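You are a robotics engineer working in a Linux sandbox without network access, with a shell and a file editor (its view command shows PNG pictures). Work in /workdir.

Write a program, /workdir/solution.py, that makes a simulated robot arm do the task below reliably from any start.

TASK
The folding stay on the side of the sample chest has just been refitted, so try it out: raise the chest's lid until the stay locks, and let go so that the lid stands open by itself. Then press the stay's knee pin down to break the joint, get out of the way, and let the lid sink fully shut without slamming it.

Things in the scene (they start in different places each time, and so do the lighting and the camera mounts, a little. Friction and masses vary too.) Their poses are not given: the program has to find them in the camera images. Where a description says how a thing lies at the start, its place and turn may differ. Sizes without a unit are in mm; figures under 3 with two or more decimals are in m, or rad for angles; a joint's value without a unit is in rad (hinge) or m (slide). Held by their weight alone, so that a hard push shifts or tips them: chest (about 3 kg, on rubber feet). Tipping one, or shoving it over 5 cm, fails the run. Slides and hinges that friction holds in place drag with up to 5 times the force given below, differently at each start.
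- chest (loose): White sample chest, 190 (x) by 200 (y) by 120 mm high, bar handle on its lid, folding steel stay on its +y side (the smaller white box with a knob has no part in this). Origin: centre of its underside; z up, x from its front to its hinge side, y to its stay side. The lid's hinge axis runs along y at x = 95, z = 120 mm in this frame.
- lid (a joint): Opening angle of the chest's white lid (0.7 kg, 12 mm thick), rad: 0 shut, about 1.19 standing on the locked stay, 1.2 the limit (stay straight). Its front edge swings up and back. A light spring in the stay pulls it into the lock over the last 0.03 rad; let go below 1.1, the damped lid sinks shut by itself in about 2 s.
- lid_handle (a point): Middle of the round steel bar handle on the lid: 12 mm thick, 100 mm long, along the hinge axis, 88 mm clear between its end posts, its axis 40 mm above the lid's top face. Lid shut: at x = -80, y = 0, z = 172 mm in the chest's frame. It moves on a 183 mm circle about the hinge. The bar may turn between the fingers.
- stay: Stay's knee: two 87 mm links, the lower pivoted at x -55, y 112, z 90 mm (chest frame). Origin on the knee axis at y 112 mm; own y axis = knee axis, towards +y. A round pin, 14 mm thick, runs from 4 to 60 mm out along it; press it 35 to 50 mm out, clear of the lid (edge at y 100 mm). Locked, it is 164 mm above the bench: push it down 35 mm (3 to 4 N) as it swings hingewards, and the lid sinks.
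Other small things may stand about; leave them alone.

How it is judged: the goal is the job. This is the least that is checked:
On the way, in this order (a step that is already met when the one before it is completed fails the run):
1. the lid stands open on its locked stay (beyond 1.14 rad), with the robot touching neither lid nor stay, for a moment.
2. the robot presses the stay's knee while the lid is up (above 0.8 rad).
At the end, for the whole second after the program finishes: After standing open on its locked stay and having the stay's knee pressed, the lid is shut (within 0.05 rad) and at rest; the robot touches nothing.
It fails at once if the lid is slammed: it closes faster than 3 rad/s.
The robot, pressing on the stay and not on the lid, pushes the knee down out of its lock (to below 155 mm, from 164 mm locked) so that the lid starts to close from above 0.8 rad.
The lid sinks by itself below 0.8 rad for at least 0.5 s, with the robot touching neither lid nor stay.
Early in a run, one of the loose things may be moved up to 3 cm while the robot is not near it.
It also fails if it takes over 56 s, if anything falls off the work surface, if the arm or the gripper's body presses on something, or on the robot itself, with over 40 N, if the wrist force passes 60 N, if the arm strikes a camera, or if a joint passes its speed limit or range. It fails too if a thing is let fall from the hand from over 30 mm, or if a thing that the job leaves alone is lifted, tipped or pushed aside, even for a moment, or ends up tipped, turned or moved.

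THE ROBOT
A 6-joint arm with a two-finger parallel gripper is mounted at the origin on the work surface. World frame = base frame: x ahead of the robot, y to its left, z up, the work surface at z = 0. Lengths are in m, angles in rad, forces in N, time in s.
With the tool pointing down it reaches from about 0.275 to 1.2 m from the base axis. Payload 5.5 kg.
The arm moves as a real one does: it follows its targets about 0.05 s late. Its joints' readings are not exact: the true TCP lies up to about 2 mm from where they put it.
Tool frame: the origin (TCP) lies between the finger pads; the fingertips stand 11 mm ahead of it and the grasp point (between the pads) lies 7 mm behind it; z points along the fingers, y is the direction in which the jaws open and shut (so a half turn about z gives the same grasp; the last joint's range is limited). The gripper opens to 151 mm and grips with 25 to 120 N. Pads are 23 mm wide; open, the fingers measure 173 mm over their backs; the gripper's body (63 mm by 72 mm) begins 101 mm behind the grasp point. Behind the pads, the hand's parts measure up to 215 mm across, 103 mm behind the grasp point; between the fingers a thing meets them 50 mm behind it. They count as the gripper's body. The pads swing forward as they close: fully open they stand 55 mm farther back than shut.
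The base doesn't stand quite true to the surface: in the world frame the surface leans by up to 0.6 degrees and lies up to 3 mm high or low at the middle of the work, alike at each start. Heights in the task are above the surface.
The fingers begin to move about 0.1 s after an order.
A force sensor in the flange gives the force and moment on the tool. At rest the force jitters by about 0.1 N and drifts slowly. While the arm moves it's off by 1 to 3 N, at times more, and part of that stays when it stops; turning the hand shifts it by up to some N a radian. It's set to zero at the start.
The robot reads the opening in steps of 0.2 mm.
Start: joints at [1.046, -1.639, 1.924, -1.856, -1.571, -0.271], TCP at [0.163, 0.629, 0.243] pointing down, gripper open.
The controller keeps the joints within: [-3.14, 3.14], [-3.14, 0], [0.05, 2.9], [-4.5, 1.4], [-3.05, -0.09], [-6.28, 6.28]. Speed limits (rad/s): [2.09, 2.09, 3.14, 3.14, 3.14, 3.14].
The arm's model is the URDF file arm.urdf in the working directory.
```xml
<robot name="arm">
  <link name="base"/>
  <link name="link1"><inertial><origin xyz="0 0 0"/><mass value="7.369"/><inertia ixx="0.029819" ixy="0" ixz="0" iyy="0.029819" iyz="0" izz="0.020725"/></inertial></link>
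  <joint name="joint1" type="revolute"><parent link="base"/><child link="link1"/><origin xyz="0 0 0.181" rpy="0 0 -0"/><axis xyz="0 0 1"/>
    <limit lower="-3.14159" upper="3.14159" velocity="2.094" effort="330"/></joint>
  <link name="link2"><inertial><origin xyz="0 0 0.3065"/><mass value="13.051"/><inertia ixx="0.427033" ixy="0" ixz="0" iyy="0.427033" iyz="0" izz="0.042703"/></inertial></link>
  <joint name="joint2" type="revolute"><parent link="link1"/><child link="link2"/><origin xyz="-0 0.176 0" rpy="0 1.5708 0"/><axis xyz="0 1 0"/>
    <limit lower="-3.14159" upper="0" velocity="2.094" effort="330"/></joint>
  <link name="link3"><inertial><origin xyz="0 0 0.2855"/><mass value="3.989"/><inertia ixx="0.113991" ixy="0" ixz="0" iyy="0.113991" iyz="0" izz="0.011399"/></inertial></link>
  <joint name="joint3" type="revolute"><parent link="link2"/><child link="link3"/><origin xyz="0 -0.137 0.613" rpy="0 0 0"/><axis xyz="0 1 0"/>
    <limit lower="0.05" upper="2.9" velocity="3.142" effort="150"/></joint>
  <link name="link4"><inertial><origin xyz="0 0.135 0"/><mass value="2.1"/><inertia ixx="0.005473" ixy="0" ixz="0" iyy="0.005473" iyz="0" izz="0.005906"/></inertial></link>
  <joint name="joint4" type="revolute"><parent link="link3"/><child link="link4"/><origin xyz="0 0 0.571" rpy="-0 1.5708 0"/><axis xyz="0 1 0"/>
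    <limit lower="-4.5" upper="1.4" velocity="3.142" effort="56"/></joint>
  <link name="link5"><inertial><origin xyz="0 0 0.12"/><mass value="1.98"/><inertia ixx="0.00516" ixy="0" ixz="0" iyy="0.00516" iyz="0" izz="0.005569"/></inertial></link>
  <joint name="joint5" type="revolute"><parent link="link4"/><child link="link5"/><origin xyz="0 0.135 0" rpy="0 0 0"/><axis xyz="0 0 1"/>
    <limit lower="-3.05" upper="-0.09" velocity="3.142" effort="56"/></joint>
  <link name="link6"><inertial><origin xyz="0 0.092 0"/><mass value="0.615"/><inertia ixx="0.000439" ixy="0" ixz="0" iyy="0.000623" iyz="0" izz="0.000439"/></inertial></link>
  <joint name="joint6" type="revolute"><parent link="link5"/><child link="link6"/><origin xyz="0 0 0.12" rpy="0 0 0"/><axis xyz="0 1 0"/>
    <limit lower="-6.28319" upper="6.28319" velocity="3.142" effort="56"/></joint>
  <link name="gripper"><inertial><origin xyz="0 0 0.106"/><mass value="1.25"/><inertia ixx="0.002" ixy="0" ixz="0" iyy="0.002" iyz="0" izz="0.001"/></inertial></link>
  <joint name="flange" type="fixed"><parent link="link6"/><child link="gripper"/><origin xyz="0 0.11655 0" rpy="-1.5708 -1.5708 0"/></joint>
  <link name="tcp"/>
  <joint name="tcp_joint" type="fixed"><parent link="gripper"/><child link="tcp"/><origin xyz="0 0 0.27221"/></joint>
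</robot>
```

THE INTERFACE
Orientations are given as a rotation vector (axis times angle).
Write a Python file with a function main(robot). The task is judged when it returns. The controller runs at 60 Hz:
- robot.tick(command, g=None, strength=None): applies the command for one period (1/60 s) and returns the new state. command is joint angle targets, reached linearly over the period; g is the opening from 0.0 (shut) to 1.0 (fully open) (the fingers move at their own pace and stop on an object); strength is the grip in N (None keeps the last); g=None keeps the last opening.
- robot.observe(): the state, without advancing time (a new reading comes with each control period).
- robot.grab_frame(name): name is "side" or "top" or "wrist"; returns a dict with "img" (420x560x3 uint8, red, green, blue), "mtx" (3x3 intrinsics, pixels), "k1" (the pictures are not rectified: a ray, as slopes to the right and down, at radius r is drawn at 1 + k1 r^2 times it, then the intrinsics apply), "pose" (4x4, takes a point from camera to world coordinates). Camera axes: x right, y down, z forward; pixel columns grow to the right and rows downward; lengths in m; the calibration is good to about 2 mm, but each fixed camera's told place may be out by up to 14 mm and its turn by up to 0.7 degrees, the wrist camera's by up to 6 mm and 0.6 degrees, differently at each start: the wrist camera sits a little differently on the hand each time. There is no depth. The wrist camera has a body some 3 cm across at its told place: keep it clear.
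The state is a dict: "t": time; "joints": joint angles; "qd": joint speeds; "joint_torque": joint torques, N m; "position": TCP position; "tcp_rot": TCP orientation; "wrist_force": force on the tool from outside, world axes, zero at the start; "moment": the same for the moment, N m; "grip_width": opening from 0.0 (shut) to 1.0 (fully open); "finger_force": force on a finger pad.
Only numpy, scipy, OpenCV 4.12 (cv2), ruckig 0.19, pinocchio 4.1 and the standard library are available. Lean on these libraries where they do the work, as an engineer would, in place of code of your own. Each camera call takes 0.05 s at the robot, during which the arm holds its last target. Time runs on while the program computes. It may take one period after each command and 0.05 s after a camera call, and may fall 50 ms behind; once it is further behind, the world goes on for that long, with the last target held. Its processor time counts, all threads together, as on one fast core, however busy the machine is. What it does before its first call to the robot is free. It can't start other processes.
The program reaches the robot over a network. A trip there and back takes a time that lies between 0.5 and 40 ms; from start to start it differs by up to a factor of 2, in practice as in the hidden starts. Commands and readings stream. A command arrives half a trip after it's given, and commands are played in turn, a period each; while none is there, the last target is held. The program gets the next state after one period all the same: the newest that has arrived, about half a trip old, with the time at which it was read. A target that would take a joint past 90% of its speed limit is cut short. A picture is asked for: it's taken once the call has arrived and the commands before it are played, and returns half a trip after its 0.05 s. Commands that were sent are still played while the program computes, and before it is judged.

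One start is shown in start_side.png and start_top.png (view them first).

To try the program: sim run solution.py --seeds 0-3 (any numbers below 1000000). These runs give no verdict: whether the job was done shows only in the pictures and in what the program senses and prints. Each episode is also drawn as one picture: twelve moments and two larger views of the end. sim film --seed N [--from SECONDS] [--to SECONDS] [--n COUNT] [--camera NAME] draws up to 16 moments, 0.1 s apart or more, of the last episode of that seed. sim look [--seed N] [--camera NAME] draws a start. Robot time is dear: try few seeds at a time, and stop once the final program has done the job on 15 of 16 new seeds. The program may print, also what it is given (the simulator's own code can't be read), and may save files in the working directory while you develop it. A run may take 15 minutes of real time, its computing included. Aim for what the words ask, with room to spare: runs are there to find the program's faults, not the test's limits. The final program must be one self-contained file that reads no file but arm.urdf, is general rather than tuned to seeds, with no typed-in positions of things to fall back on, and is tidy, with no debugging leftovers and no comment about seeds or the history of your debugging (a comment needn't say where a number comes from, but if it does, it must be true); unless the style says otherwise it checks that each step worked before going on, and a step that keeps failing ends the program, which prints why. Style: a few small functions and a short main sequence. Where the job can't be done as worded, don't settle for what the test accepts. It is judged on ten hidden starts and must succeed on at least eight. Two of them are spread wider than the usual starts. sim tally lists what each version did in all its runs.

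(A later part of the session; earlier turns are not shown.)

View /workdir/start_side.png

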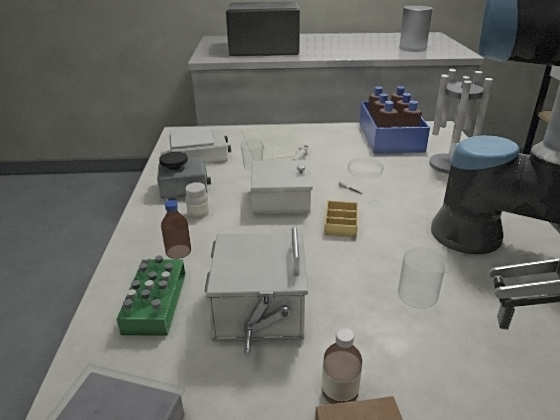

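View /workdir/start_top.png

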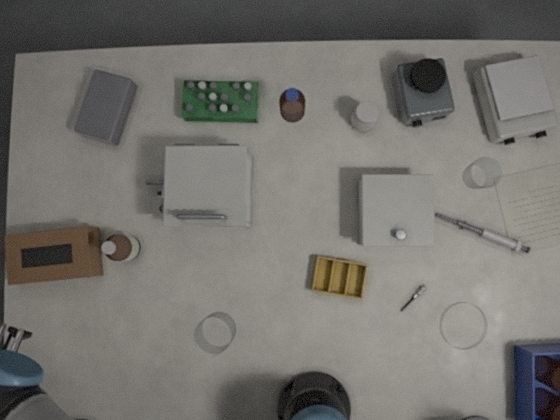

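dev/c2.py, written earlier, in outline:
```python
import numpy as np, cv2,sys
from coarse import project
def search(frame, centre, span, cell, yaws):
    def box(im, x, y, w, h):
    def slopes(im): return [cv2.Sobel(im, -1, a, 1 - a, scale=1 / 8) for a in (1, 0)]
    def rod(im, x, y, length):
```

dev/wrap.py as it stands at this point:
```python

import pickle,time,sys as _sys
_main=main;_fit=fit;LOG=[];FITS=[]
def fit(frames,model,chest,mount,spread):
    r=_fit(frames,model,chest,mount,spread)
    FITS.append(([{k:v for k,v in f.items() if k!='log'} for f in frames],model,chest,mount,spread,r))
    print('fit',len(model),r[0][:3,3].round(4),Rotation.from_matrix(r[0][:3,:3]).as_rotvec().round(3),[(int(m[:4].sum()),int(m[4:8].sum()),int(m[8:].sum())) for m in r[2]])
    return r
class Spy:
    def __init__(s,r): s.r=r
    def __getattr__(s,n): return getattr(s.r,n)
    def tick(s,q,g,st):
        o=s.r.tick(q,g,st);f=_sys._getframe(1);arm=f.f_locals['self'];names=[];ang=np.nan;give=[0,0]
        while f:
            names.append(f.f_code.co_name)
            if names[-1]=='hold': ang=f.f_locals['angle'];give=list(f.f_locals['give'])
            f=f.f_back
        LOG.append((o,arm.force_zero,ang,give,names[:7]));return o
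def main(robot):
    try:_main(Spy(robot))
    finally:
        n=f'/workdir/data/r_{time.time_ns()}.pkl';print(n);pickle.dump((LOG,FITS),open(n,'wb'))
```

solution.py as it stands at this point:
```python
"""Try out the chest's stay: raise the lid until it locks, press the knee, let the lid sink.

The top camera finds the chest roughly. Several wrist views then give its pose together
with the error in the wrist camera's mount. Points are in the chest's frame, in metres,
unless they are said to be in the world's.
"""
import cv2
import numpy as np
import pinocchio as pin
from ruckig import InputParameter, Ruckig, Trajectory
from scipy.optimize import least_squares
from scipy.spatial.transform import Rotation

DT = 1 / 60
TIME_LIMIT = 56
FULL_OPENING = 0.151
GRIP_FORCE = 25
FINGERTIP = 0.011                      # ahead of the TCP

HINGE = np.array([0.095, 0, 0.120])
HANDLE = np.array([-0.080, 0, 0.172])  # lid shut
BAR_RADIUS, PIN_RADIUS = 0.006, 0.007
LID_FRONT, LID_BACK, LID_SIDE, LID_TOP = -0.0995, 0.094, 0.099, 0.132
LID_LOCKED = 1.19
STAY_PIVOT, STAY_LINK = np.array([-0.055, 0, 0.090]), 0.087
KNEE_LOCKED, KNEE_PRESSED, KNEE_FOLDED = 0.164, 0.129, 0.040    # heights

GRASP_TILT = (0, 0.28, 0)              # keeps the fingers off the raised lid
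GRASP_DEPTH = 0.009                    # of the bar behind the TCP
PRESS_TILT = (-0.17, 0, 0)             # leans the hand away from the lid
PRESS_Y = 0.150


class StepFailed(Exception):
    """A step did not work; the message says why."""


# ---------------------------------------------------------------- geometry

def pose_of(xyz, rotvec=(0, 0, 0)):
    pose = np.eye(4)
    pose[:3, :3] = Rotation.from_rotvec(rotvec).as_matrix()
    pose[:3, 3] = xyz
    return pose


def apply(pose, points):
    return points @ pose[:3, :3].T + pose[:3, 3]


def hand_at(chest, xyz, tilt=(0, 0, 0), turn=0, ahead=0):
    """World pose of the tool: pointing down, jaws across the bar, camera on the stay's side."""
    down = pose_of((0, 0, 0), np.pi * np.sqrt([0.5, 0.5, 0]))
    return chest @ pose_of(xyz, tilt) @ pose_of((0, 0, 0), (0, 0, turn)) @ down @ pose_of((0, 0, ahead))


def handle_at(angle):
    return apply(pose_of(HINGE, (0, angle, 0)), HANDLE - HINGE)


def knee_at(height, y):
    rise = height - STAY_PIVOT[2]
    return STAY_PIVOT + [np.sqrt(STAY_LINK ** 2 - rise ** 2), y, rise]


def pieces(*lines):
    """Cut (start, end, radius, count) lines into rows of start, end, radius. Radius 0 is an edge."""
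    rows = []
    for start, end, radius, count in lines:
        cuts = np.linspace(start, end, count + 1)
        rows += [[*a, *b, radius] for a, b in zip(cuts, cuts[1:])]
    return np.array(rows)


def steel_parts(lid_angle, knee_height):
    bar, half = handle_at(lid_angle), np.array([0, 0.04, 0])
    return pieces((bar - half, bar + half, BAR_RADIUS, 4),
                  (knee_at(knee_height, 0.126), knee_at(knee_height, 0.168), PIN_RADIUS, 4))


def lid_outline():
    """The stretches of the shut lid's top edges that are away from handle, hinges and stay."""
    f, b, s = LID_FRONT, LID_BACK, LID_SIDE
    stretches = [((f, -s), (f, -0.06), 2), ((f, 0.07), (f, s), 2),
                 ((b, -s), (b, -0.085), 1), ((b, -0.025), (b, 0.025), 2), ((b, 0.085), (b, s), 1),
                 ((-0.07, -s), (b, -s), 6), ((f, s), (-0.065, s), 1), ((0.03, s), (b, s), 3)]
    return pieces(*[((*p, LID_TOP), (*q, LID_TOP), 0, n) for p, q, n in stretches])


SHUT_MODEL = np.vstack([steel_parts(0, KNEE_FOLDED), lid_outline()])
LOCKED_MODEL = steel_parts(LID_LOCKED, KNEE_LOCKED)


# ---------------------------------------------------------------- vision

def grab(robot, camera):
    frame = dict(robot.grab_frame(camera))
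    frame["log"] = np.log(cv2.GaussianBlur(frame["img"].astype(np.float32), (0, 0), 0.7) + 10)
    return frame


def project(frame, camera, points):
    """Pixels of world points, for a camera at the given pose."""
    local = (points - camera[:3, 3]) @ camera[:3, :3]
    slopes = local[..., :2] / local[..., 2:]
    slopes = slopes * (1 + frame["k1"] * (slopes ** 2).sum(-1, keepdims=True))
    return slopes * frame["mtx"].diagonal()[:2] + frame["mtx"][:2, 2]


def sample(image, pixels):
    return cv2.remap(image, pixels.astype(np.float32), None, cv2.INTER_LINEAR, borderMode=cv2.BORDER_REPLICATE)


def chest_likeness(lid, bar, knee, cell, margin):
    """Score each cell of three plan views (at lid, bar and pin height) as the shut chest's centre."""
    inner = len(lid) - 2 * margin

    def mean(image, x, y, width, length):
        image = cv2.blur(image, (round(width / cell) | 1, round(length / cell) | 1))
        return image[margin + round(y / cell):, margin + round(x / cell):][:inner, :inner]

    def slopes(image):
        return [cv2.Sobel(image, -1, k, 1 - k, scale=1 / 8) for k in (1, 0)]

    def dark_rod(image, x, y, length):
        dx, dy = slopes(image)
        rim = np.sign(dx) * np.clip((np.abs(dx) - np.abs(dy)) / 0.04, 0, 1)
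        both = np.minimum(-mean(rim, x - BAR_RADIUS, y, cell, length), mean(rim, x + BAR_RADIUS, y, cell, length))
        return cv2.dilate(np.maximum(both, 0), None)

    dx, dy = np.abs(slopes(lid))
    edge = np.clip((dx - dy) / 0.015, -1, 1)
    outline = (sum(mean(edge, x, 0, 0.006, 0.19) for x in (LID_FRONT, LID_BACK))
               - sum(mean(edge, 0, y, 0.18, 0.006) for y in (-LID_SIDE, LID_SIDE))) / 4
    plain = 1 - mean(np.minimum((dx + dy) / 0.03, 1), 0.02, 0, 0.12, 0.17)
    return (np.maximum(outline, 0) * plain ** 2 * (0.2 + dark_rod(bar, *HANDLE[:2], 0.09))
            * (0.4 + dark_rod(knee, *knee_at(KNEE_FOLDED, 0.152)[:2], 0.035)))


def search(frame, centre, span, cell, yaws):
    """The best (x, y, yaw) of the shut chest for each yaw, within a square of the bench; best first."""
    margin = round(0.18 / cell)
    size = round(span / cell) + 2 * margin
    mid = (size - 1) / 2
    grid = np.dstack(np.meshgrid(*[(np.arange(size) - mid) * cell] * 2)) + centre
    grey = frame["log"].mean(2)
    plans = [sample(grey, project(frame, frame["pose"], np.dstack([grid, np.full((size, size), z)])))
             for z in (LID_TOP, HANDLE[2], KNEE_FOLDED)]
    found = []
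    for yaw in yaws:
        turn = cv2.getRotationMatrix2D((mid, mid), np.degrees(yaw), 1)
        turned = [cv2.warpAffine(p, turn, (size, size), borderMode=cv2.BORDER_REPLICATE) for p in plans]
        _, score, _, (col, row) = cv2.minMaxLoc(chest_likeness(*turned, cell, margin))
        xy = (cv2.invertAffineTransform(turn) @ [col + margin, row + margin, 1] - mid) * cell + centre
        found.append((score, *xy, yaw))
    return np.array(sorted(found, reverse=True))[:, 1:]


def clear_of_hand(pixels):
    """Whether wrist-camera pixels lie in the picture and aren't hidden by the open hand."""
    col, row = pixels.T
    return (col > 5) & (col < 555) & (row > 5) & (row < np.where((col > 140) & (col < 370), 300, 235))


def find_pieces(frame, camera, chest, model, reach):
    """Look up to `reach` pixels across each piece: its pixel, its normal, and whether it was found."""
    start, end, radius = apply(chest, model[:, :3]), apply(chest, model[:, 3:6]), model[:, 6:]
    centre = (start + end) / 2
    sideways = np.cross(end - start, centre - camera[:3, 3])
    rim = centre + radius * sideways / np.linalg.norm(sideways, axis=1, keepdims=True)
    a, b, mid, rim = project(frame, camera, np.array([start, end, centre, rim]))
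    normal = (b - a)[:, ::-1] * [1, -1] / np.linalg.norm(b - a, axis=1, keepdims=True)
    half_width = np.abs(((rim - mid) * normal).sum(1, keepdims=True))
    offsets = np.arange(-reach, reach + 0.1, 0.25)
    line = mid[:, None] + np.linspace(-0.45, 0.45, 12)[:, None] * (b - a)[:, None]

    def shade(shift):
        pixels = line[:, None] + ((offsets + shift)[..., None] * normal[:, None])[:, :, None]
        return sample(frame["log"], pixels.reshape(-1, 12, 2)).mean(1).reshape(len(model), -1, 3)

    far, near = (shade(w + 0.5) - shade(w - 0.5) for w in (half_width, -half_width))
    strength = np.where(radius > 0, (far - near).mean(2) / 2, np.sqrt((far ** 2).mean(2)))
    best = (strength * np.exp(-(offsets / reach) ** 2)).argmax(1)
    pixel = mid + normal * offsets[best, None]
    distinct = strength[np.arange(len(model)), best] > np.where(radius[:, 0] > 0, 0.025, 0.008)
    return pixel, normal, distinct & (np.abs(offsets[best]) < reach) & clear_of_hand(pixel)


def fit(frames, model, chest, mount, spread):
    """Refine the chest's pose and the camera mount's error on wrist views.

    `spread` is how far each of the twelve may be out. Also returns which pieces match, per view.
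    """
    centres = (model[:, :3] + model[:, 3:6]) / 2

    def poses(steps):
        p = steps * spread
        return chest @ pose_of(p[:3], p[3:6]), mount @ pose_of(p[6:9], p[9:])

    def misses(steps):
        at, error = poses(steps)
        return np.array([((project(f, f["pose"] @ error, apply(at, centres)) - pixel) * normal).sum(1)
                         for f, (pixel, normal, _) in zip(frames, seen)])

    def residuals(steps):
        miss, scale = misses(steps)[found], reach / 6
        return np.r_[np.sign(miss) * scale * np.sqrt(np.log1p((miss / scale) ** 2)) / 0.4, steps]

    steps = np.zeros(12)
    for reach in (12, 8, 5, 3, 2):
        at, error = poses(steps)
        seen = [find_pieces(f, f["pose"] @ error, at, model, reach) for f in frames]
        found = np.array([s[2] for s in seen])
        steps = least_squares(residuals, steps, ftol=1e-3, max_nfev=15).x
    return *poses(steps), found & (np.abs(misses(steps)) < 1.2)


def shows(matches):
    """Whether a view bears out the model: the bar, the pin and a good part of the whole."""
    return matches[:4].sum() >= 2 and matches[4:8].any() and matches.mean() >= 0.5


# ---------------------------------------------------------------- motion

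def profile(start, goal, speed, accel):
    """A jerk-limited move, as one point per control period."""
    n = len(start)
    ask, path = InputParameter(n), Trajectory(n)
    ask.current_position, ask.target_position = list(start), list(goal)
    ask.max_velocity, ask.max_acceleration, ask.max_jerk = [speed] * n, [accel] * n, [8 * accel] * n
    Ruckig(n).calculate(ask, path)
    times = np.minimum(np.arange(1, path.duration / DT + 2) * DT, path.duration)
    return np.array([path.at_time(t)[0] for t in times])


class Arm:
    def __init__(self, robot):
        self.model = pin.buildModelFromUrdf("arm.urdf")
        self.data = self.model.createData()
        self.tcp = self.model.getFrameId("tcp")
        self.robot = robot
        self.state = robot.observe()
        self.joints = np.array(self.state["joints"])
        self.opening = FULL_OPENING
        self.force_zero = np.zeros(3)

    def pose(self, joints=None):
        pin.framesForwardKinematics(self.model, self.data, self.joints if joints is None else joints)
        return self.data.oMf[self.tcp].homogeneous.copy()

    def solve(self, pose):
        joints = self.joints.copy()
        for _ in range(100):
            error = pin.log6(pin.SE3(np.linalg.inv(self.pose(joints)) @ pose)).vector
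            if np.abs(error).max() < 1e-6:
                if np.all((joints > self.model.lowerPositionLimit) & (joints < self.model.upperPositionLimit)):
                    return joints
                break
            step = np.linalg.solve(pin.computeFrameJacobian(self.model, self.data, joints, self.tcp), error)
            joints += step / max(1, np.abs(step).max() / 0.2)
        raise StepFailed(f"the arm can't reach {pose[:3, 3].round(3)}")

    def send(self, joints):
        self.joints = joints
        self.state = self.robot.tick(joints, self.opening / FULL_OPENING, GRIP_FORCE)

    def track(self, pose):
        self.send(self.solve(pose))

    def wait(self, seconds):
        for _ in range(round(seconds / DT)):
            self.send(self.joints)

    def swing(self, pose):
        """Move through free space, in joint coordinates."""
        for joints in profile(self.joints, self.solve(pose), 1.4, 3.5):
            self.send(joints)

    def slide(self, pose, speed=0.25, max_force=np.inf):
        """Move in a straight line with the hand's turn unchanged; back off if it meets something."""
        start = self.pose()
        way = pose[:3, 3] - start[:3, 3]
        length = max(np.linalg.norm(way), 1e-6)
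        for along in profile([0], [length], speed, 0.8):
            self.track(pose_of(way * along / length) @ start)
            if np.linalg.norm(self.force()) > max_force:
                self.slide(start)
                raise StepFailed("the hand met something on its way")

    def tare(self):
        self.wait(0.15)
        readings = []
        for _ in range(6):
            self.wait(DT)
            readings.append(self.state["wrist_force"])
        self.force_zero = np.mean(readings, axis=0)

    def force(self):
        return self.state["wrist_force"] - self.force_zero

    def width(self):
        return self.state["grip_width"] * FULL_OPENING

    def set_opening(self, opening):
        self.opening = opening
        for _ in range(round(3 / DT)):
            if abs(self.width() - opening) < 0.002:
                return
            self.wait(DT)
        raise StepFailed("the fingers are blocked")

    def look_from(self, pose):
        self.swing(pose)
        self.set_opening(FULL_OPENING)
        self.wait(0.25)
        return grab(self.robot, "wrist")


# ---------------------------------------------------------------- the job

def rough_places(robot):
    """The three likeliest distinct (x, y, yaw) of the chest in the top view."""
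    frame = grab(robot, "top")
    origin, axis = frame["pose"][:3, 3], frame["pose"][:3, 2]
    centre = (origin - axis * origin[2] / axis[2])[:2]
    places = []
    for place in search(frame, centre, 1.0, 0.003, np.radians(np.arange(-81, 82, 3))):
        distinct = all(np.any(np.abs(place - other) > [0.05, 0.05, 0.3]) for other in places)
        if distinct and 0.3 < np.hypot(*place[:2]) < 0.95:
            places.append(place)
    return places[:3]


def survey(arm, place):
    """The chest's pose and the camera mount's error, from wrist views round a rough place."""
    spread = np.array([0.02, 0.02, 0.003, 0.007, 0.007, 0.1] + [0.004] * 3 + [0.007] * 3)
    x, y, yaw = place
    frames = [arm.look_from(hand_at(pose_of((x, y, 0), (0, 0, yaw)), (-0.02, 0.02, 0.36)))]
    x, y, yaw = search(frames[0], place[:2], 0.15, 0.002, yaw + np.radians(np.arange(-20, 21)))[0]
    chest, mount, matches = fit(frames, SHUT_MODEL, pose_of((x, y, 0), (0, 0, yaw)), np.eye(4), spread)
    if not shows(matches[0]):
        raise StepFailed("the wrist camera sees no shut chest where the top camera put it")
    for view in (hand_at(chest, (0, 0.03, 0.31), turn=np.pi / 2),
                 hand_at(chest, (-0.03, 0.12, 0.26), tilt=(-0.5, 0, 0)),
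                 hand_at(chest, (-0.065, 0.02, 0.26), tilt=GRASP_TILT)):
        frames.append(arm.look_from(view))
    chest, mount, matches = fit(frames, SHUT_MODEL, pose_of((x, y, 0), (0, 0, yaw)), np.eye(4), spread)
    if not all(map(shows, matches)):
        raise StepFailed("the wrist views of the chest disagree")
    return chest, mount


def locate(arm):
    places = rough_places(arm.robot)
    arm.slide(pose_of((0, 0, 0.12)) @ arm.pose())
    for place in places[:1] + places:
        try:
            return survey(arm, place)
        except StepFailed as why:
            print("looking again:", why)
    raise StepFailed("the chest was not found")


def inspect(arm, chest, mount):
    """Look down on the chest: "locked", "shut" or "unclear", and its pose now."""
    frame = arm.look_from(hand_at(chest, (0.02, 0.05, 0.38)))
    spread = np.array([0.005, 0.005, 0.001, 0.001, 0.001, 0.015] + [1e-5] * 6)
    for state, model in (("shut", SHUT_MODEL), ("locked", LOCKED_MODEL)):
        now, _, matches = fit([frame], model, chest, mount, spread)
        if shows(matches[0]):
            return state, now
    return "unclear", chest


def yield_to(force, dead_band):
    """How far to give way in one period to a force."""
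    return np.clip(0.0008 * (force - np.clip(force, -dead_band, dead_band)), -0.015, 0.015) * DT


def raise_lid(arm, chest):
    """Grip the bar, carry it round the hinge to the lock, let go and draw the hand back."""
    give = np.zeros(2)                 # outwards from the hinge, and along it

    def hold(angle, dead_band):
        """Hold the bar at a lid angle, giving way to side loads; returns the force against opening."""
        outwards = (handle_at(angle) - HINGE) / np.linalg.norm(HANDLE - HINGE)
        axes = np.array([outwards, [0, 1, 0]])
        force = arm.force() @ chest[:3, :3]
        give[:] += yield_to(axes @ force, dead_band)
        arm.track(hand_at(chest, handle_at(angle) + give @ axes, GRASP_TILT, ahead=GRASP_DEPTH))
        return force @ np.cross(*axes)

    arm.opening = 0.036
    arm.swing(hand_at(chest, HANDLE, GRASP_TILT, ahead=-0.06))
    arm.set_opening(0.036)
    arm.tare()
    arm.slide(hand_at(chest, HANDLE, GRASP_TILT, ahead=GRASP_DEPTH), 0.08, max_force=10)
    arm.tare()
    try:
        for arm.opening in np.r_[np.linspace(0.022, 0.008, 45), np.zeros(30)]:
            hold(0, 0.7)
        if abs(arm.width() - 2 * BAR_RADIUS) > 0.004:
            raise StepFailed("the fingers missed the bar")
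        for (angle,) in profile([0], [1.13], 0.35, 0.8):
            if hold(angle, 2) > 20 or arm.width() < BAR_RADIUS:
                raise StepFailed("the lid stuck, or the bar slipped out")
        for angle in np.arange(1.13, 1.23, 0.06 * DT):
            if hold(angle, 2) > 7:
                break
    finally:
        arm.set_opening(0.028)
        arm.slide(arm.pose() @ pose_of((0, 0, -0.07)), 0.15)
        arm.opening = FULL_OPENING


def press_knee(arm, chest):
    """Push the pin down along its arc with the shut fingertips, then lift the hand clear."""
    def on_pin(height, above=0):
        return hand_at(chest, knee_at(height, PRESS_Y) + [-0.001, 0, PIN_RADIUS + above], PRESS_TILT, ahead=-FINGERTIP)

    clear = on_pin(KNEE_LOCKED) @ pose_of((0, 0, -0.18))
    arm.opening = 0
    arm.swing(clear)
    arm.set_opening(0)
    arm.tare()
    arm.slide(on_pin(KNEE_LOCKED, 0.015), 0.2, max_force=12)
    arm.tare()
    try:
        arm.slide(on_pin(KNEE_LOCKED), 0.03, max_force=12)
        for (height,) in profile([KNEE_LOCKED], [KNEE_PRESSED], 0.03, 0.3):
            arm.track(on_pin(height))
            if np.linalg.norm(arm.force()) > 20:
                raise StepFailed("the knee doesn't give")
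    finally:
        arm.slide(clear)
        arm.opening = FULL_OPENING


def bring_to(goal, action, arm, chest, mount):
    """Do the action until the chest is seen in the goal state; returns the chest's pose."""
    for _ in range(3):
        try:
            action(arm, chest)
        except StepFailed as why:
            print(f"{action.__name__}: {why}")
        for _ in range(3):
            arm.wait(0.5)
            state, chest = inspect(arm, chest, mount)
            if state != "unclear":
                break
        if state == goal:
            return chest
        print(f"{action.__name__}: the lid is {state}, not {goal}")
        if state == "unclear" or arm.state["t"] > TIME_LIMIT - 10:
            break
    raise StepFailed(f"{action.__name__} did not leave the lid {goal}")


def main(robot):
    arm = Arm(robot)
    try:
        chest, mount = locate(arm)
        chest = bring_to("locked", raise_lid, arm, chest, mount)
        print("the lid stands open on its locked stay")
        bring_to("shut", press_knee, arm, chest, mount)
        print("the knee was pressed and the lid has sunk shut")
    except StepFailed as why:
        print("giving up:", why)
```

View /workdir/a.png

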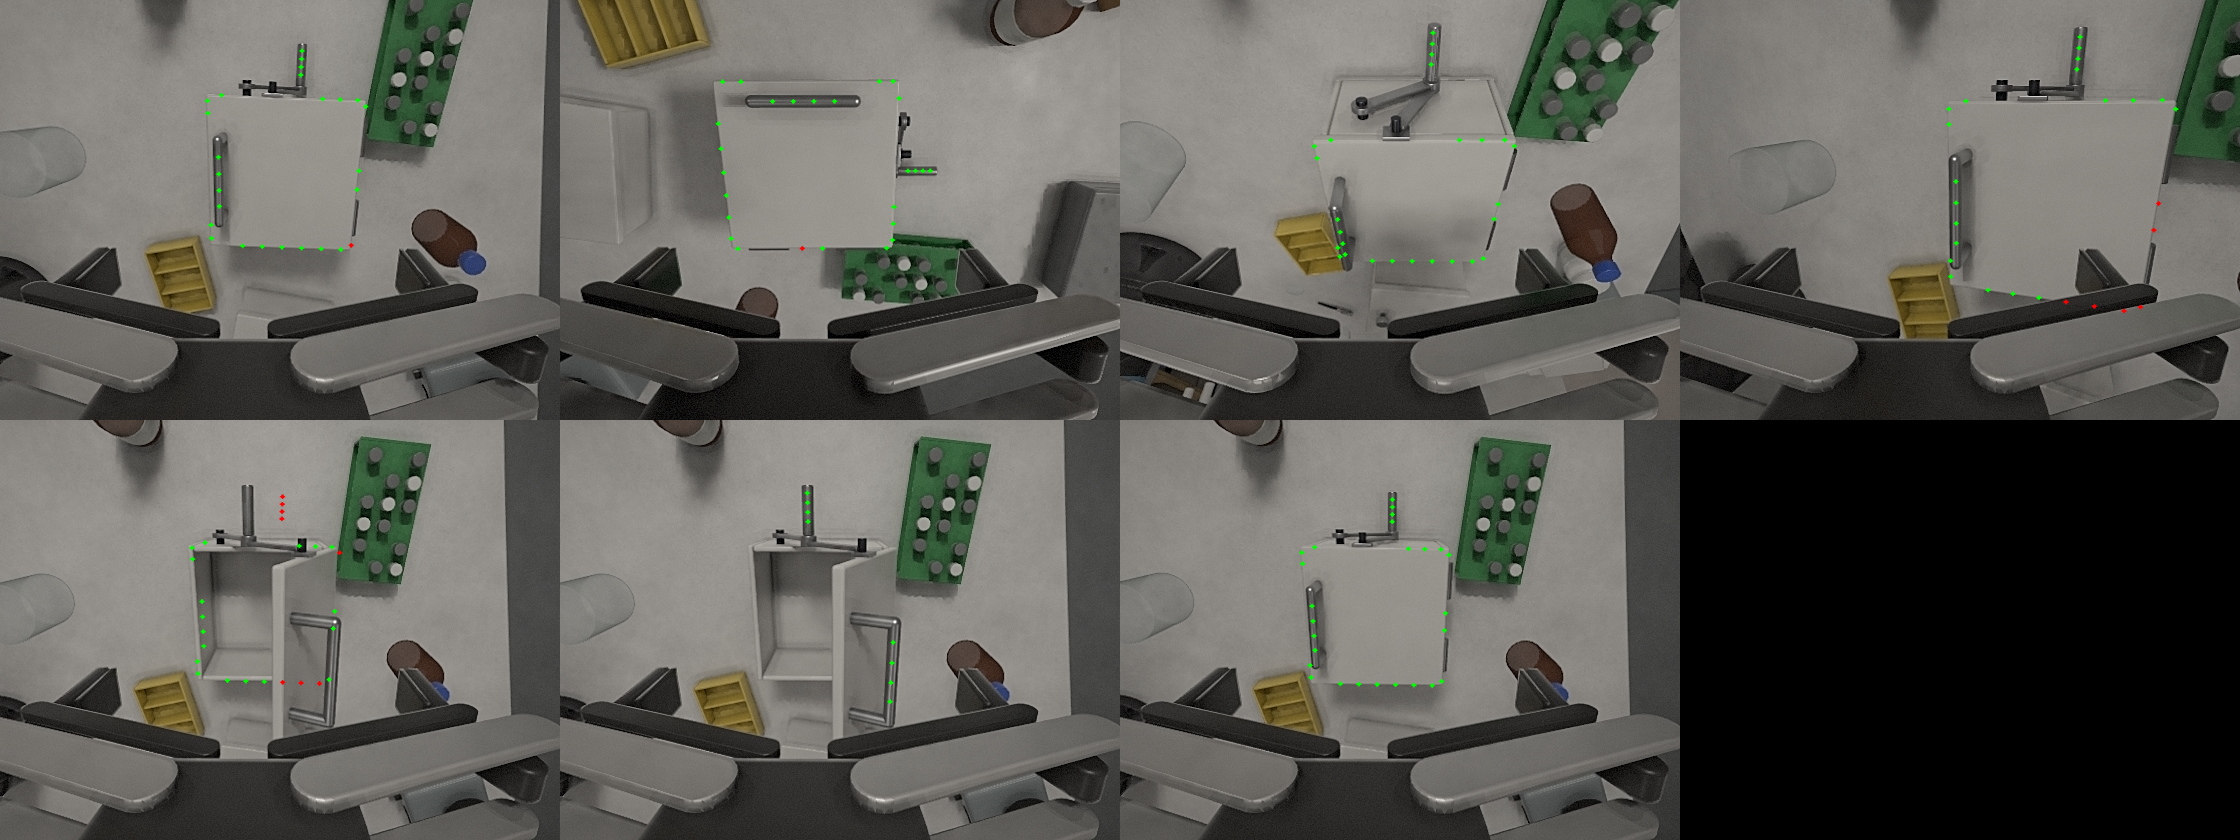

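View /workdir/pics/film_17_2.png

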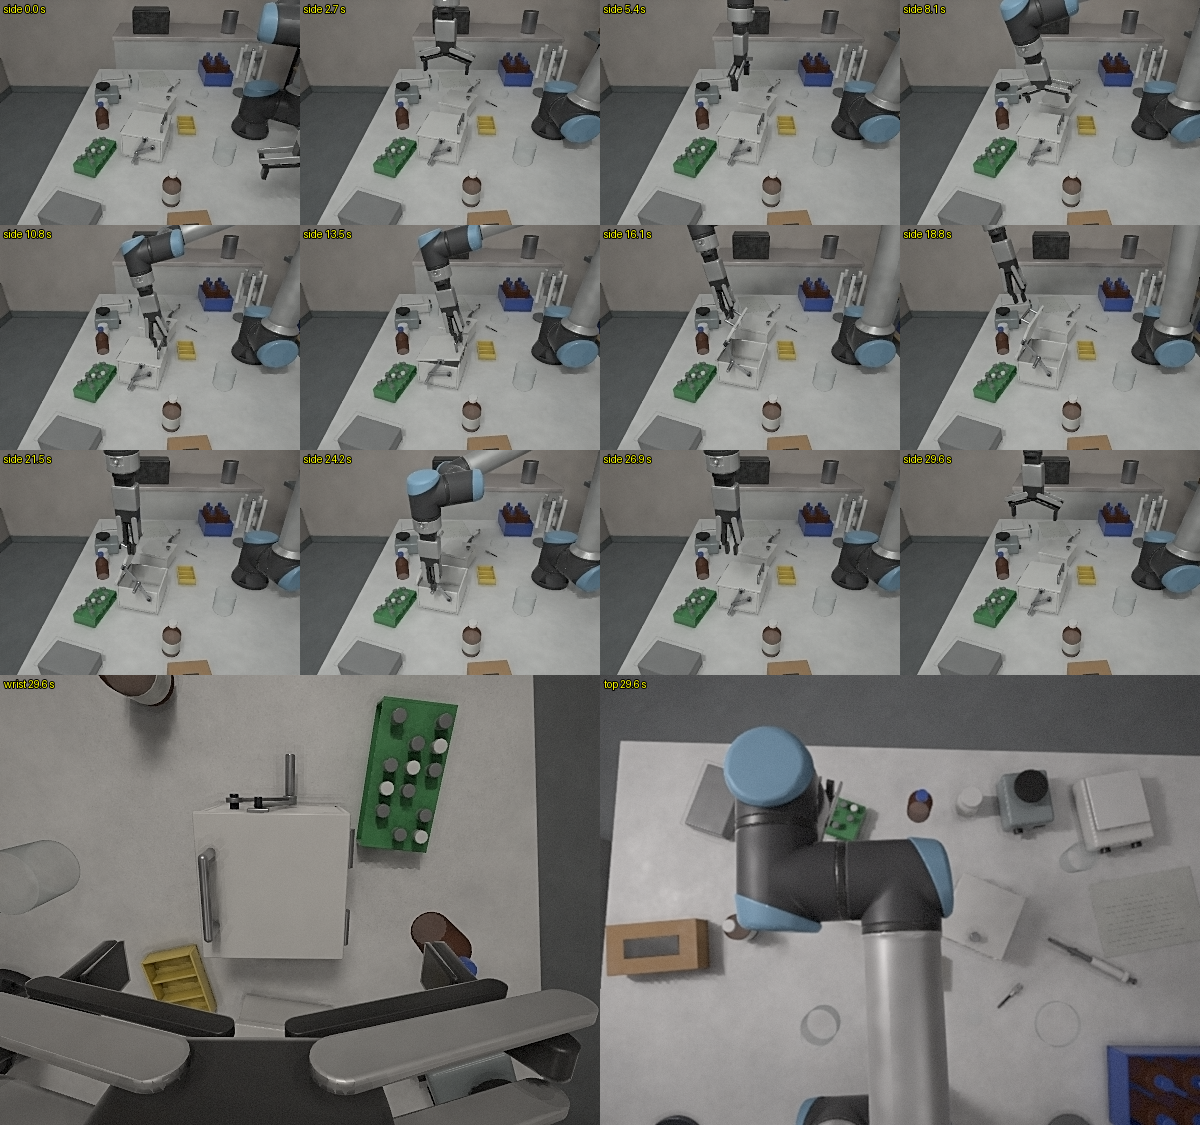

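```bash
cd /workdir; python3 - <<'E'
s=open('solution.py').read()
def rep(a,b):
    global s
    assert s.count(a)==1,a
    s=s.replace(a,b)
rep('''        for (angle,) in profile([0], [1.13], 0.35, 0.8):
            if hold(angle, 2) > 20 or arm.width() < BAR_RADIUS:
                raise StepFailed("the lid stuck, or the bar slipped out")
        for angle in np.arange(1.13, 1.23, 0.06 * DT):
            if hold(angle, 2) > 7:
                break
''','''        for (angle,) in profile([0], [1.14], 0.22, 0.8):
            if hold(angle, 2) > 20 or arm.width() < BAR_RADIUS:
                raise StepFailed("the lid stuck, or the bar slipped out")
        drag = []
        for angle in np.arange(1.14, 1.25, 0.05 * DT):      # creep on until the straight stay is felt
            drag.append(hold(angle, 2))
            if angle > LID_LOCKED and drag[-1] > np.median(drag) + 2.5:
                break
''')
rep("def on_pin(height, above=0):","def on_pin(height, above):")
rep("clear = on_pin(KNEE_LOCKED) @","clear = on_pin(KNEE_LOCKED, 0) @")
rep("on_pin(KNEE_LOCKED, 0.015), 0.2","on_pin(KNEE_LOCKED, 0.010), 0.2")
rep('''        arm.slide(on_pin(KNEE_LOCKED), 0.03, max_force=12)
''','''        for above in np.arange(0.010, -0.005, -0.008 * DT):     # feel for the top of the pin
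            arm.track(on_pin(KNEE_LOCKED, above))
            if arm.force()[2] > 2:
                break
''')
rep("arm.track(on_pin(height))","arm.track(on_pin(height, above))")
rep('''    for state, model in (("shut", SHUT_MODEL), ("locked", LOCKED_MODEL)):
        now, _, matches = fit([frame], model, chest, mount, spread)
        if shows(matches[0]):
            return state, now
    return "unclear", chest
''','''    verdicts = [(0, "unclear", chest)]
    for state, model in (("shut", SHUT_MODEL), ("locked", LOCKED_MODEL)):
        now, _, matches = fit([frame], model, chest, mount, spread)
        if shows(matches):
            verdicts.append((matches.mean(), state, now))
    return max(verdicts, key=lambda verdict: verdict[0])[1:]
''')
rep('''    """Whether a view bears out the model: the bar, the pin and a good part of the whole."""
    return matches[:4].sum() >= 2 and matches[4:8].any() and matches.mean() >= 0.5
''','''    """Whether the views bear out the model: each the bar and half of all pieces, and one the pin."""
    bar, knee_pin = matches[:, :4].sum(1), matches[:, 4:8].sum(1)
    return bar.min() >= 2 and knee_pin.max() >= 2 and matches.mean(1).min() >= 0.5
''')
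rep("if not shows(matches[0]):","if not shows(matches):")
rep("if not all(map(shows, matches)):","if not shows(matches):")
rep('''        for _ in range(3):
            arm.wait(0.5)''','''        for _ in range(5):
            arm.wait(0.5)''')
rep('''def steel_parts(lid_angle, knee_height):
''','''def steel_parts(lid_angle, knee_height):
    """Four pieces of the handle bar, then four of the knee pin."""
''')
open('solution.py','w').write(s)
E
cat > dev/summ.py <<'E'
import pickle,sys,numpy as np
np.set_printoptions(precision=1,suppress=True,linewidth=200,floatmode='fixed')
for fn in sys.argv[1:]:
    L,F=pickle.load(open(fn,'rb'));C=[f for f in F if len(f[0])>1][-1][-1][0]
    f=np.array([(o['wrist_force']-z)@C[:3,:3] for o,z,*_ in L]);a=np.array([l[2] for l in L]);N=np.linalg.norm(f,axis=1)
    h=np.where(a>0)[0];p=np.array([i for i,l in enumerate(L) if l[4][:2]==['track','press_knee'] or l[4][:3]==['send','track','press_knee']])
    z=np.array([((L[i][0]['position']-C[:3,3])@C[:3,:3])[2] for i in p])*1e3;ff=np.array([L[i][0]['finger_force'] for i in p])
    t=z[ff>0.15]
    print(fn[-10:-4],f"t {L[-1][0]['t']:.1f} grasp {N[a==0].max():.1f} lift {N[h].max():.1f} stop a {a[h[-1]]:.3f} F {N[h[-1]:h[-1]+15].max():.1f} give",np.array(L[h[-1]][3])*1e3,f"press {N[p].max():.1f} touch z {t.max()-18:.1f}..{t.min()-18:.1f} end {z.min()-18:.1f} shift",(F[-2][-1][0][:3,3]-C[:3,3])*1e3)
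E
cat solution.py dev/wrap.py > dev/t3.py; mkdir -p old; mv data/r_* old; sim run dev/t3.py --seeds 3-6; python3 dev/summ.py data/r_*
```

```text
seed 3: ran (32.81 s, 0.92 s of it while the program computed)
  peaks (forces smoothed over 0.04 s; joint_speed as a share of its limit): {'wrist_N': 8.83, 'joint_speed': 0.48}
  printed:
    fit 26 [0.54   0.2989 0.0008] [-0.001 -0.002  0.567] [(4, 4, 18)]
    fit 26 [0.5423 0.3003 0.0012] [-0.004 -0.009  0.572] [(4, 4, 18), (4, 4, 18), (4, 4, 18), (4, 4, 14)]
    fit 26 [5.493e-01 3.088e-01 3.000e-04] [-0.004 -0.009  0.575] [(4, 0, 11)]
    fit 8 [0.5441 0.3014 0.0014] [-0.004 -0.009  0.581] [(3, 4, 0)]
    the lid stands open on its locked stay
    fit 26 [0.5424 0.3002 0.002 ] [-0.004 -0.009  0.573] [(4, 4, 17)]
    fit 8 [0.5427 0.3006 0.001 ] [-0.004 -0.009  0.539] [(3, 3, 0)]
    the knee was pressed and the lid has sunk shut
    /workdir/data/r_1799222118198293714.pkl
seed 4: ran (32.24 s, 0.94 s of it while the program computed)
  peaks (forces smoothed over 0.04 s; joint_speed as a share of its limit): {'wrist_N': 9.03, 'joint_speed': 0.67}
  printed:
    fit 26 [ 0.5299  0.1113 -0.0012] [-0.    -0.003 -0.503] [(4, 4, 15)]
    fit 26 [0.5318 0.111  0.0011] [-0.007 -0.005 -0.508] [(4, 4, 15), (4, 4, 16), (4, 4, 18), (4, 4, 13)]
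    fit 26 [5.429e-01 1.078e-01 1.000e-04] [-0.006 -0.005 -0.512] [(4, 0, 13)]
    fit 8 [0.533  0.1103 0.0012] [-0.007 -0.005 -0.504] [(4, 4, 0)]
    the lid stands open on its locked stay
    fit 26 [0.5315 0.1114 0.0012] [-0.007 -0.005 -0.507] [(4, 4, 18)]
    fit 8 [0.5323 0.1107 0.0012] [-0.007 -0.005 -0.509] [(3, 0, 0)]
    the knee was pressed and the lid has sunk shut
    /workdir/data/r_1799222117641049321.pkl
seed 5: ran (37.99 s, 1.19 s of it while the program computed)
  peaks (forces smoothed over 0.04 s; joint_speed as a share of its limit): {'wrist_N': 17.98, 'joint_speed': 0.45}
  printed:
    fit 26 [ 0.536   0.3087 -0.001 ] [ 0.    -0.006 -0.096] [(4, 4, 17)]
    fit 26 [0.5374 0.3171 0.0009] [-0.001 -0.004 -0.101] [(4, 4, 18), (0, 0, 10), (1, 0, 1), (3, 0, 4)]
    looking again: the wrist views of the chest disagree
    fit 26 [ 0.51    0.3206 -0.0006] [ 0.001 -0.006 -0.097] [(4, 4, 17)]
    fit 26 [ 0.5154  0.3208 -0.0017] [-0.005 -0.012 -0.092] [(4, 4, 18), (4, 4, 12), (4, 4, 13), (4, 4, 13)]
    fit 26 [ 0.5267  0.3233 -0.0031] [-0.005 -0.013 -0.109] [(4, 0, 12)]
    fit 8 [ 0.5179  0.3206 -0.0015] [-0.005 -0.012 -0.08 ] [(4, 4, 0)]
    the lid stands open on its locked stay
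    fit 26 [ 0.5155  0.3208 -0.001 ] [-0.005 -0.012 -0.091] [(4, 4, 18)]
    fit 8 [ 0.5171  0.3207 -0.0014] [-0.005 -0.012 -0.072] [(3, 2, 0)]
    the knee was pressed and the lid has sunk shut
    /workdir/data/r_1799222125348096022.pkl
seed 6: ran (32.37 s, 0.92 s of it while the program computed)
  peaks (forces smoothed over 0.04 s; joint_speed as a share of its limit): {'wrist_N': 8.53, 'joint_speed': 0.67}
  printed:
    fit 26 [ 0.5606 -0.1869  0.0034] [-0.002 -0.002 -0.443] [(4, 4, 15)]
    fit 26 [ 0.5607 -0.1893  0.0013] [-0.02  -0.009 -0.443] [(4, 4, 18), (4, 4, 16), (4, 1, 17), (4, 4, 14)]
    fit 26 [ 0.568  -0.1983  0.0011] [-0.02  -0.009 -0.443] [(4, 0, 11)]
    fit 8 [ 0.563  -0.1903  0.0016] [-0.02  -0.009 -0.433] [(4, 4, 0)]
    the lid stands open on its locked stay
    fit 26 [ 0.5599 -0.1891  0.0015] [-0.02  -0.009 -0.443] [(4, 4, 18)]
    fit 8 [ 0.5603 -0.1891  0.0015] [-0.02  -0.009 -0.432] [(2, 0, 0)]
    the knee was pressed and the lid has sunk shut
    /workdir/data/r_1799222118303678724.pkl
seed 3 drawn, picture: /workdir/pics/film_21_3.png
seed 4 drawn, picture: /workdir/pics/film_21_4.png
seed 5 drawn, picture: /workdir/pics/film_21_5.png
seed 6 drawn, picture: /workdir/pics/film_21_6.png
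4 run
049321 t 30.9 grasp 7.8 lift 8.5 stop a 1.221 F 9.2 give [5.7 0.4] press 3.5 touch z 165.7..152.1 end 129.8 shift [-0.3  0.4  0.1]
293714 t 31.4 grasp 9.2 lift 7.9 stop a 1.224 F 9.0 give [ 4.8 -0.2] press 3.1 touch z 165.2..131.3 end 129.0 shift [ 0.1 -0.1  0.8]
678724 t 31.0 grasp 4.7 lift 8.3 stop a 1.226 F 9.1 give [ 4.6 -0.9] press 3.5 touch z 169.0..149.6 end 133.1 shift [-0.8  0.2  0.2]
096022 t 36.6 grasp 18.7 lift 8.4 stop a 1.204 F 9.0 give [6.5 0.4] press 3.5 touch z 167.6..154.8 end 131.5 shift [ 0.1 -0.0  0.7]
```

```bash
cd /workdir; cat > dev/d2.py <<'E'
import pickle,sys,numpy as np,cv2
sys.path.insert(0,'.');sys.path.insert(0,'dev');from solution import *
rows=[]
for fn in sys.argv[1:]:
    L,F=pickle.load(open(fn,'rb'));fs,model,_,_,_,(T,X,M)=[f for f in F if len(f[0])>1][-1]
    print(X[:3,3]*1e3,Rotation.from_matrix(X[:3,:3]).as_rotvec()*1e3);ims=[]
    for f,m in zip(fs,M):
        P=project(f,f['pose']@X,apply(T,(model[:,:3]+model[:,3:6])/2));o=np.clip(((P.min(0)+P.max(0))/2-150).astype(int),0,[260,120])
        im=cv2.resize(f['img'][o[1]:o[1]+300,o[0]:o[0]+300,::-1],None,fx=1.7,fy=1.7,interpolation=cv2.INTER_CUBIC)
        for p,k in zip(P,m): cv2.circle(im,tuple((((p-o+.5)*1.7-.5)*16).astype(int)),20,(0,255,0) if k else (0,0,255),-1,16,4)
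        ims.append(im)
    rows.append(np.hstack(ims))
cv2.imwrite('a.png',np.vstack(rows))
E
python3 dev/d2.py data/r_*096022.pkl data/r_*678724.pkl
```

View /workdir/a.png

```text
[ 2.89411601 -0.37553988 -2.59918571] [-0.22856499 -1.46636503 -2.82963357]
[-0.95433905 -2.52746381  3.96007116] [ 1.84858698 -2.0526317   4.43849225]
```

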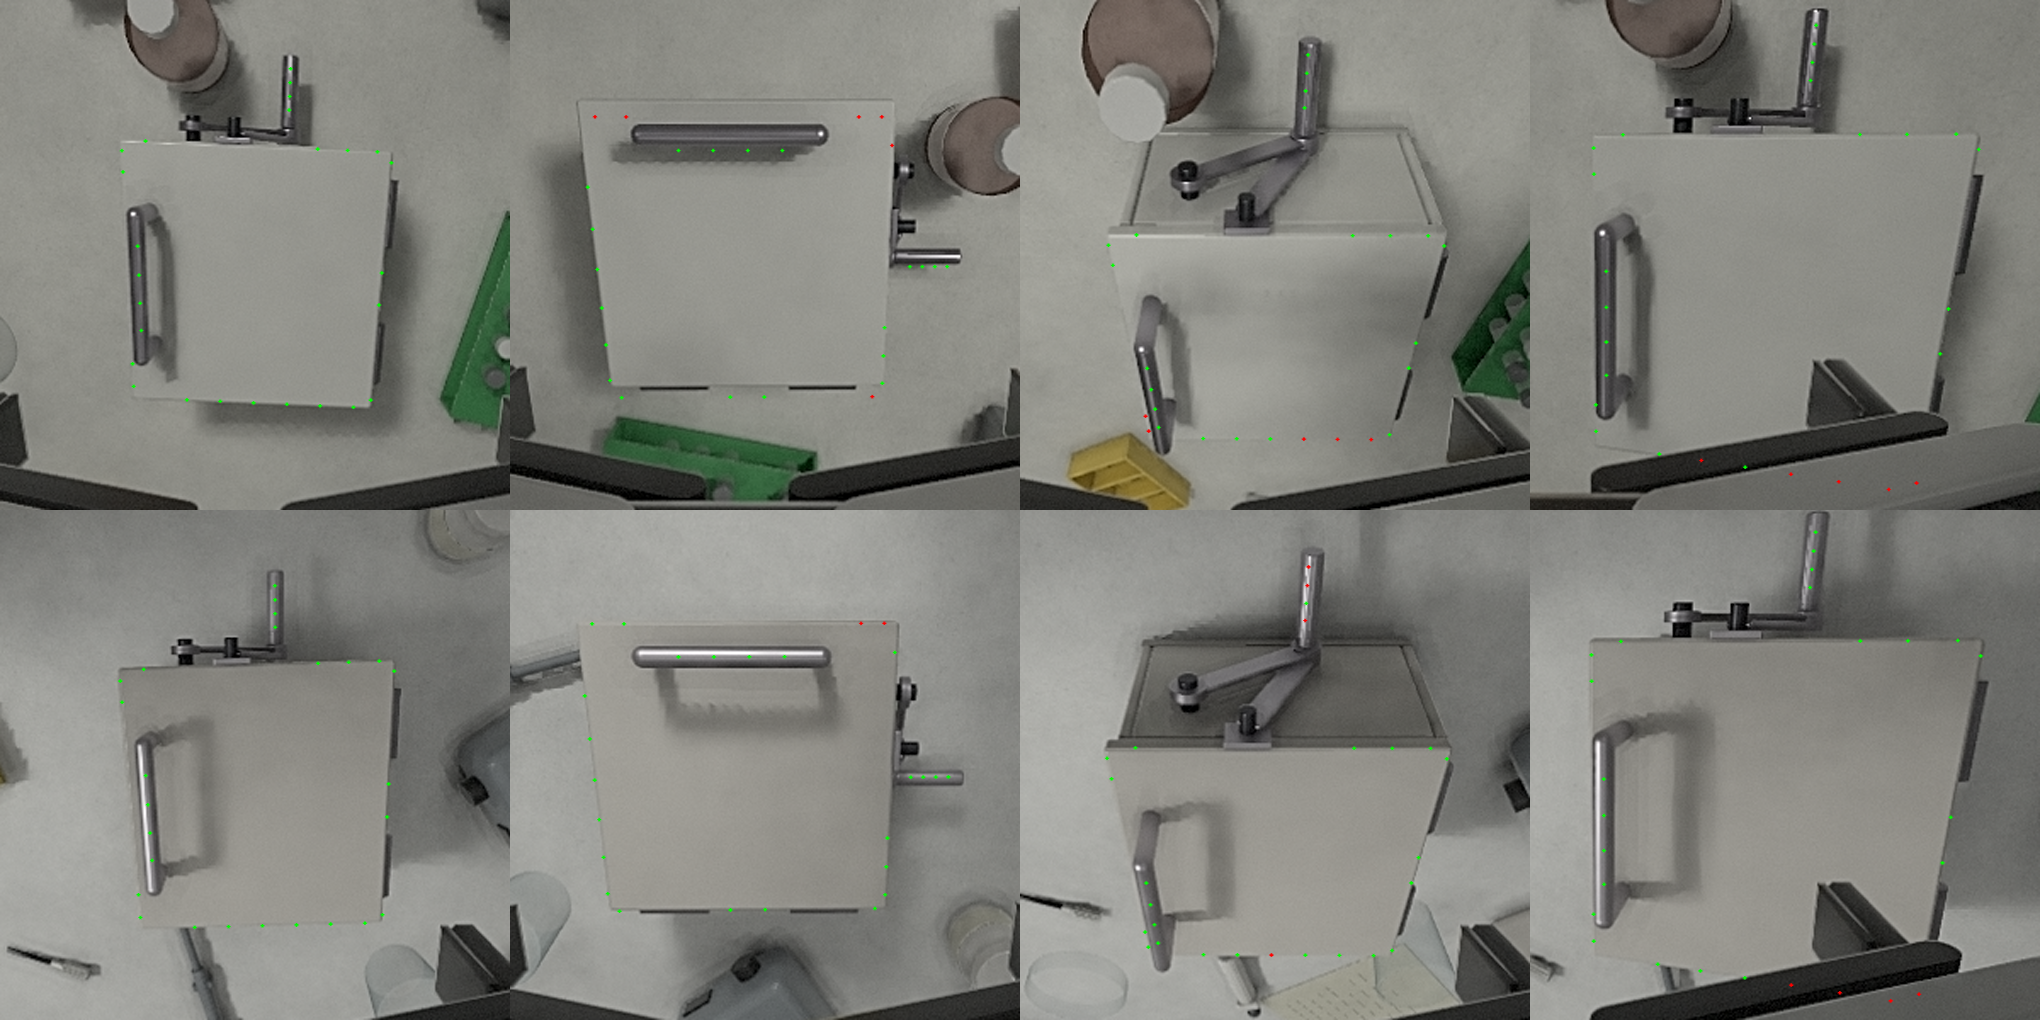

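```bash
cd /workdir; python3 - <<'E'
s=open('solution.py').read()
def rep(a,b):
    global s
    assert s.count(a)==1,a
    s=s.replace(a,b)
rep("(far - near).mean(2) / 2,","np.minimum(far.mean(2), -near.mean(2)),")
rep("0.025, 0.008)","0.025, 0.012)")
rep('''def fit(frames, model, chest, mount, spread):
    """Refine the chest's pose and the camera mount's error on wrist views.

    `spread` is how far each of the twelve may be out. Also returns which pieces match, per view.
    """
''','''def fit(frames, guesses, model, chest, mount, spread):
    """Refine the chest's pose and the camera mount's error on wrist views.

    `guesses` are where the chest seems to be in each view; `spread` is how far each of the
    twelve unknowns may be out. Also returns which pieces match, per view.
    """
''')
rep('''    steps = np.zeros(12)
    for reach in (12, 8, 5, 3, 2):
        at, error = poses(steps)
        seen = [find_pieces(f, f["pose"] @ error, at, model, reach) for f in frames]
''','''    steps, error = np.zeros(12), mount
    for reach in (8, 6, 4, 3, 2):
        seen = [find_pieces(f, f["pose"] @ error, guess, model, reach) for f, guess in zip(frames, guesses)]
''')
rep('''        steps = least_squares(residuals, steps, ftol=1e-3, max_nfev=15).x
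    return *poses(steps), found''','''        steps = least_squares(residuals, steps, ftol=1e-4, max_nfev=30).x
        at, error = poses(steps)
        guesses = [at] * len(frames)
    return at, error, found''')
rep('''def clear_of_hand''','''def spot(frame, near):
    """Where the shut chest seems to stand in a wrist view, searching round the pose `near`."""
    yaws = np.arctan2(near[1, 0], near[0, 0]) + np.radians(np.arange(-20, 21))
    return standing_at(*search(frame, near[:2, 3], 0.15, 0.002, yaws)[0])


def clear_of_hand''')
rep('''def apply(''','''def standing_at(x, y, yaw):
    return pose_of((x, y, 0), (0, 0, yaw))


def apply(''')
a=s.index("def survey");b=s.index("def locate")
s=s[:a]+'''def survey(arm, chest):
    """The chest's pose and the camera mount's error, from wrist views round a rough pose."""
    spread = np.array([0.02, 0.02, 0.003, 0.007, 0.007, 0.1] + [0.004] * 3 + [0.007] * 3)
    frames, guesses = [], []
    for view in SURVEY_VIEWS:
        frames.append(arm.look_from(hand_at(chest, *view)))
        guesses.append(spot(frames[-1], chest))
        chest, mount, matches = fit(frames, guesses, SHUT_MODEL, guesses[0], np.eye(4), spread)
        if not shows(matches):
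            raise StepFailed("the wrist views don't show a shut chest in one place")
    return chest, mount


'''+s[b:]
rep('''PRESS_Y = 0.150
''','''PRESS_Y = 0.150
SURVEY_VIEWS = [((-0.02, 0.02, 0.36), (0, 0, 0), 0),           # TCP, tilt, turn
                ((0, 0.03, 0.31), (0, 0, 0), np.pi / 2),
                ((-0.03, 0.12, 0.26), (-0.5, 0, 0), 0),
                ((-0.065, 0.02, 0.26), GRASP_TILT, 0)]
''')
rep('''    return places[:3]
''','''    return [standing_at(*place) for place in places[:3]]
''')
rep("distinct (x, y, yaw) of the chest in the top view","distinct poses of the chest in the top view")
rep("for place in places[:1] + places:","for place in 2 * places[:1] + places:       # the chest may be shifted during a survey")
rep("fit([frame], model, chest, mount, spread)","fit([frame], [chest], model, chest, mount, spread)")
rep("[KNEE_PRESSED], 0.03, 0.3)","[KNEE_PRESSED], 0.045, 0.3)")
rep("np.arange(1.14, 1.25, 0.05 * DT)","np.arange(1.14, 1.26, 0.05 * DT)")
open('solution.py','w').write(s)
w=open('dev/wrap.py').read().replace("fit(frames,model","fit(frames,guesses,model");open('dev/wrap.py','w').write(w)
E
cat > dev/off.py <<'E'
import pickle,sys,numpy as np,cv2,glob,time
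sys.path.insert(0,'.');sys.path.insert(0,'dev');from solution import *
from c2 import prep
np.set_printoptions(precision=1,suppress=True,linewidth=200,floatmode='fixed')
cnt=lambda M:[(int(m[:4].sum()),int(m[4:8].sum()),int(m[8:].sum())) for m in M]
for fn in sys.argv[1:]:
    L,F=pickle.load(open(fn,'rb'));k=max(i for i,f in enumerate(F) if len(f[0])==4);fs,model,C,_,sp,(T0,X,M)=F[k]
    fs=[prep(f) for f in fs];g=[spot(f,T0) for f in fs]
    for n in(2,3,4):
        T,X,M=fit(fs[:n],g[:n],SHUT_MODEL,g[0],np.eye(4),sp);print(fn[-10:-4],(apply(T,HANDLE)-apply(T0,HANDLE))@T0[:3,:3]*1e3,Rotation.from_matrix(T[:3,:3]).as_rotvec()*1e3,cnt(M))
    for f in F[k+1:]:
        if len(f[1])>8:
            print('    shut/locked',[cnt(fit([prep(f[0][0])],[T],m,T,X,f[4])[2]) for m in(SHUT_MODEL,LOCKED_MODEL)])
E
python3 dev/off.py data/r_* old/r_*
```

```text
049321 [ 0.3 -0.4 -2.9] [  -0.2   -7.4 -501.3] [(4, 0, 15), (4, 4, 16)]
049321 [ 0.6  0.3 -1.2] [  -0.8   -1.1 -504.8] [(4, 0, 16), (4, 4, 14), (2, 0, 17)]
049321 [ 0.0 -0.3 -0.1] [  -5.6    5.7 -503.6] [(4, 0, 16), (4, 0, 15), (2, 0, 18), (4, 0, 13)]
    shut/locked [[(0, 0, 8)], [(4, 4, 0)]]
    shut/locked [[(4, 0, 18)], [(1, 0, 0)]]
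293714 [-0.4  0.3 -0.3] [  0.8  -3.6 566.1] [(4, 4, 18), (4, 4, 18)]
293714 [-0.2  1.1 -0.4] [ -9.0  -4.3 564.9] [(4, 4, 18), (4, 4, 18), (4, 4, 15)]
293714 [-0.3  0.1 -0.1] [ -2.1  -8.1 571.8] [(4, 4, 18), (4, 4, 18), (4, 4, 15), (4, 4, 14)]
    shut/locked [[(0, 0, 14)], [(1, 4, 0)]]
    shut/locked [[(4, 4, 17)], [(2, 3, 0)]]
678724 [ 0.6 -0.6  1.8] [  -2.7   -8.0 -438.1] [(4, 3, 17), (4, 4, 15)]
678724 [0.4 1.3 1.5] [ -11.7   -2.5 -451.7] [(4, 3, 16), (4, 4, 13), (4, 2, 15)]
678724 [0.4 1.3 1.3] [ -15.5   -3.4 -449.8] [(4, 3, 18), (4, 4, 14), (4, 3, 15), (4, 4, 13)]
    shut/locked [[(0, 0, 10)], [(4, 4, 0)]]
    shut/locked [[(4, 4, 17)], [(0, 0, 0)]]
096022 [-4.7 -4.6  1.1] [  2.2  -9.7 -92.9] [(4, 4, 17), (4, 4, 17)]
096022 [-4.5 -4.0  0.7] [ -2.2  -6.9 -95.7] [(4, 4, 17), (4, 4, 16), (4, 3, 12)]
096022 [-4.8 -4.7  1.2] [ -7.5 -14.0 -86.4] [(4, 4, 17), (4, 4, 18), (4, 3, 12), (4, 4, 13)]
    shut/locked [[(0, 0, 9)], [(4, 2, 0)]]
    shut/locked [[(4, 4, 18)], [(1, 0, 0)]]
339076 [-0.4  0.2 -0.1] [  -2.3   -5.7 -244.6] [(3, 4, 18), (4, 4, 17)]
339076 [-0.2  0.2 -0.8] [  -5.8   -6.9 -241.8] [(3, 4, 17), (4, 4, 17), (4, 4, 18)]
339076 [-0.4  0.4 -0.6] [ -10.4   -7.1 -239.7] [(3, 4, 18), (4, 4, 17), (4, 2, 18), (4, 4, 12)]
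    shut/locked [[(0, 0, 14)], [(4, 4, 0)]]
    shut/locked [[(3, 4, 17)], [(0, 0, 0)]]
```

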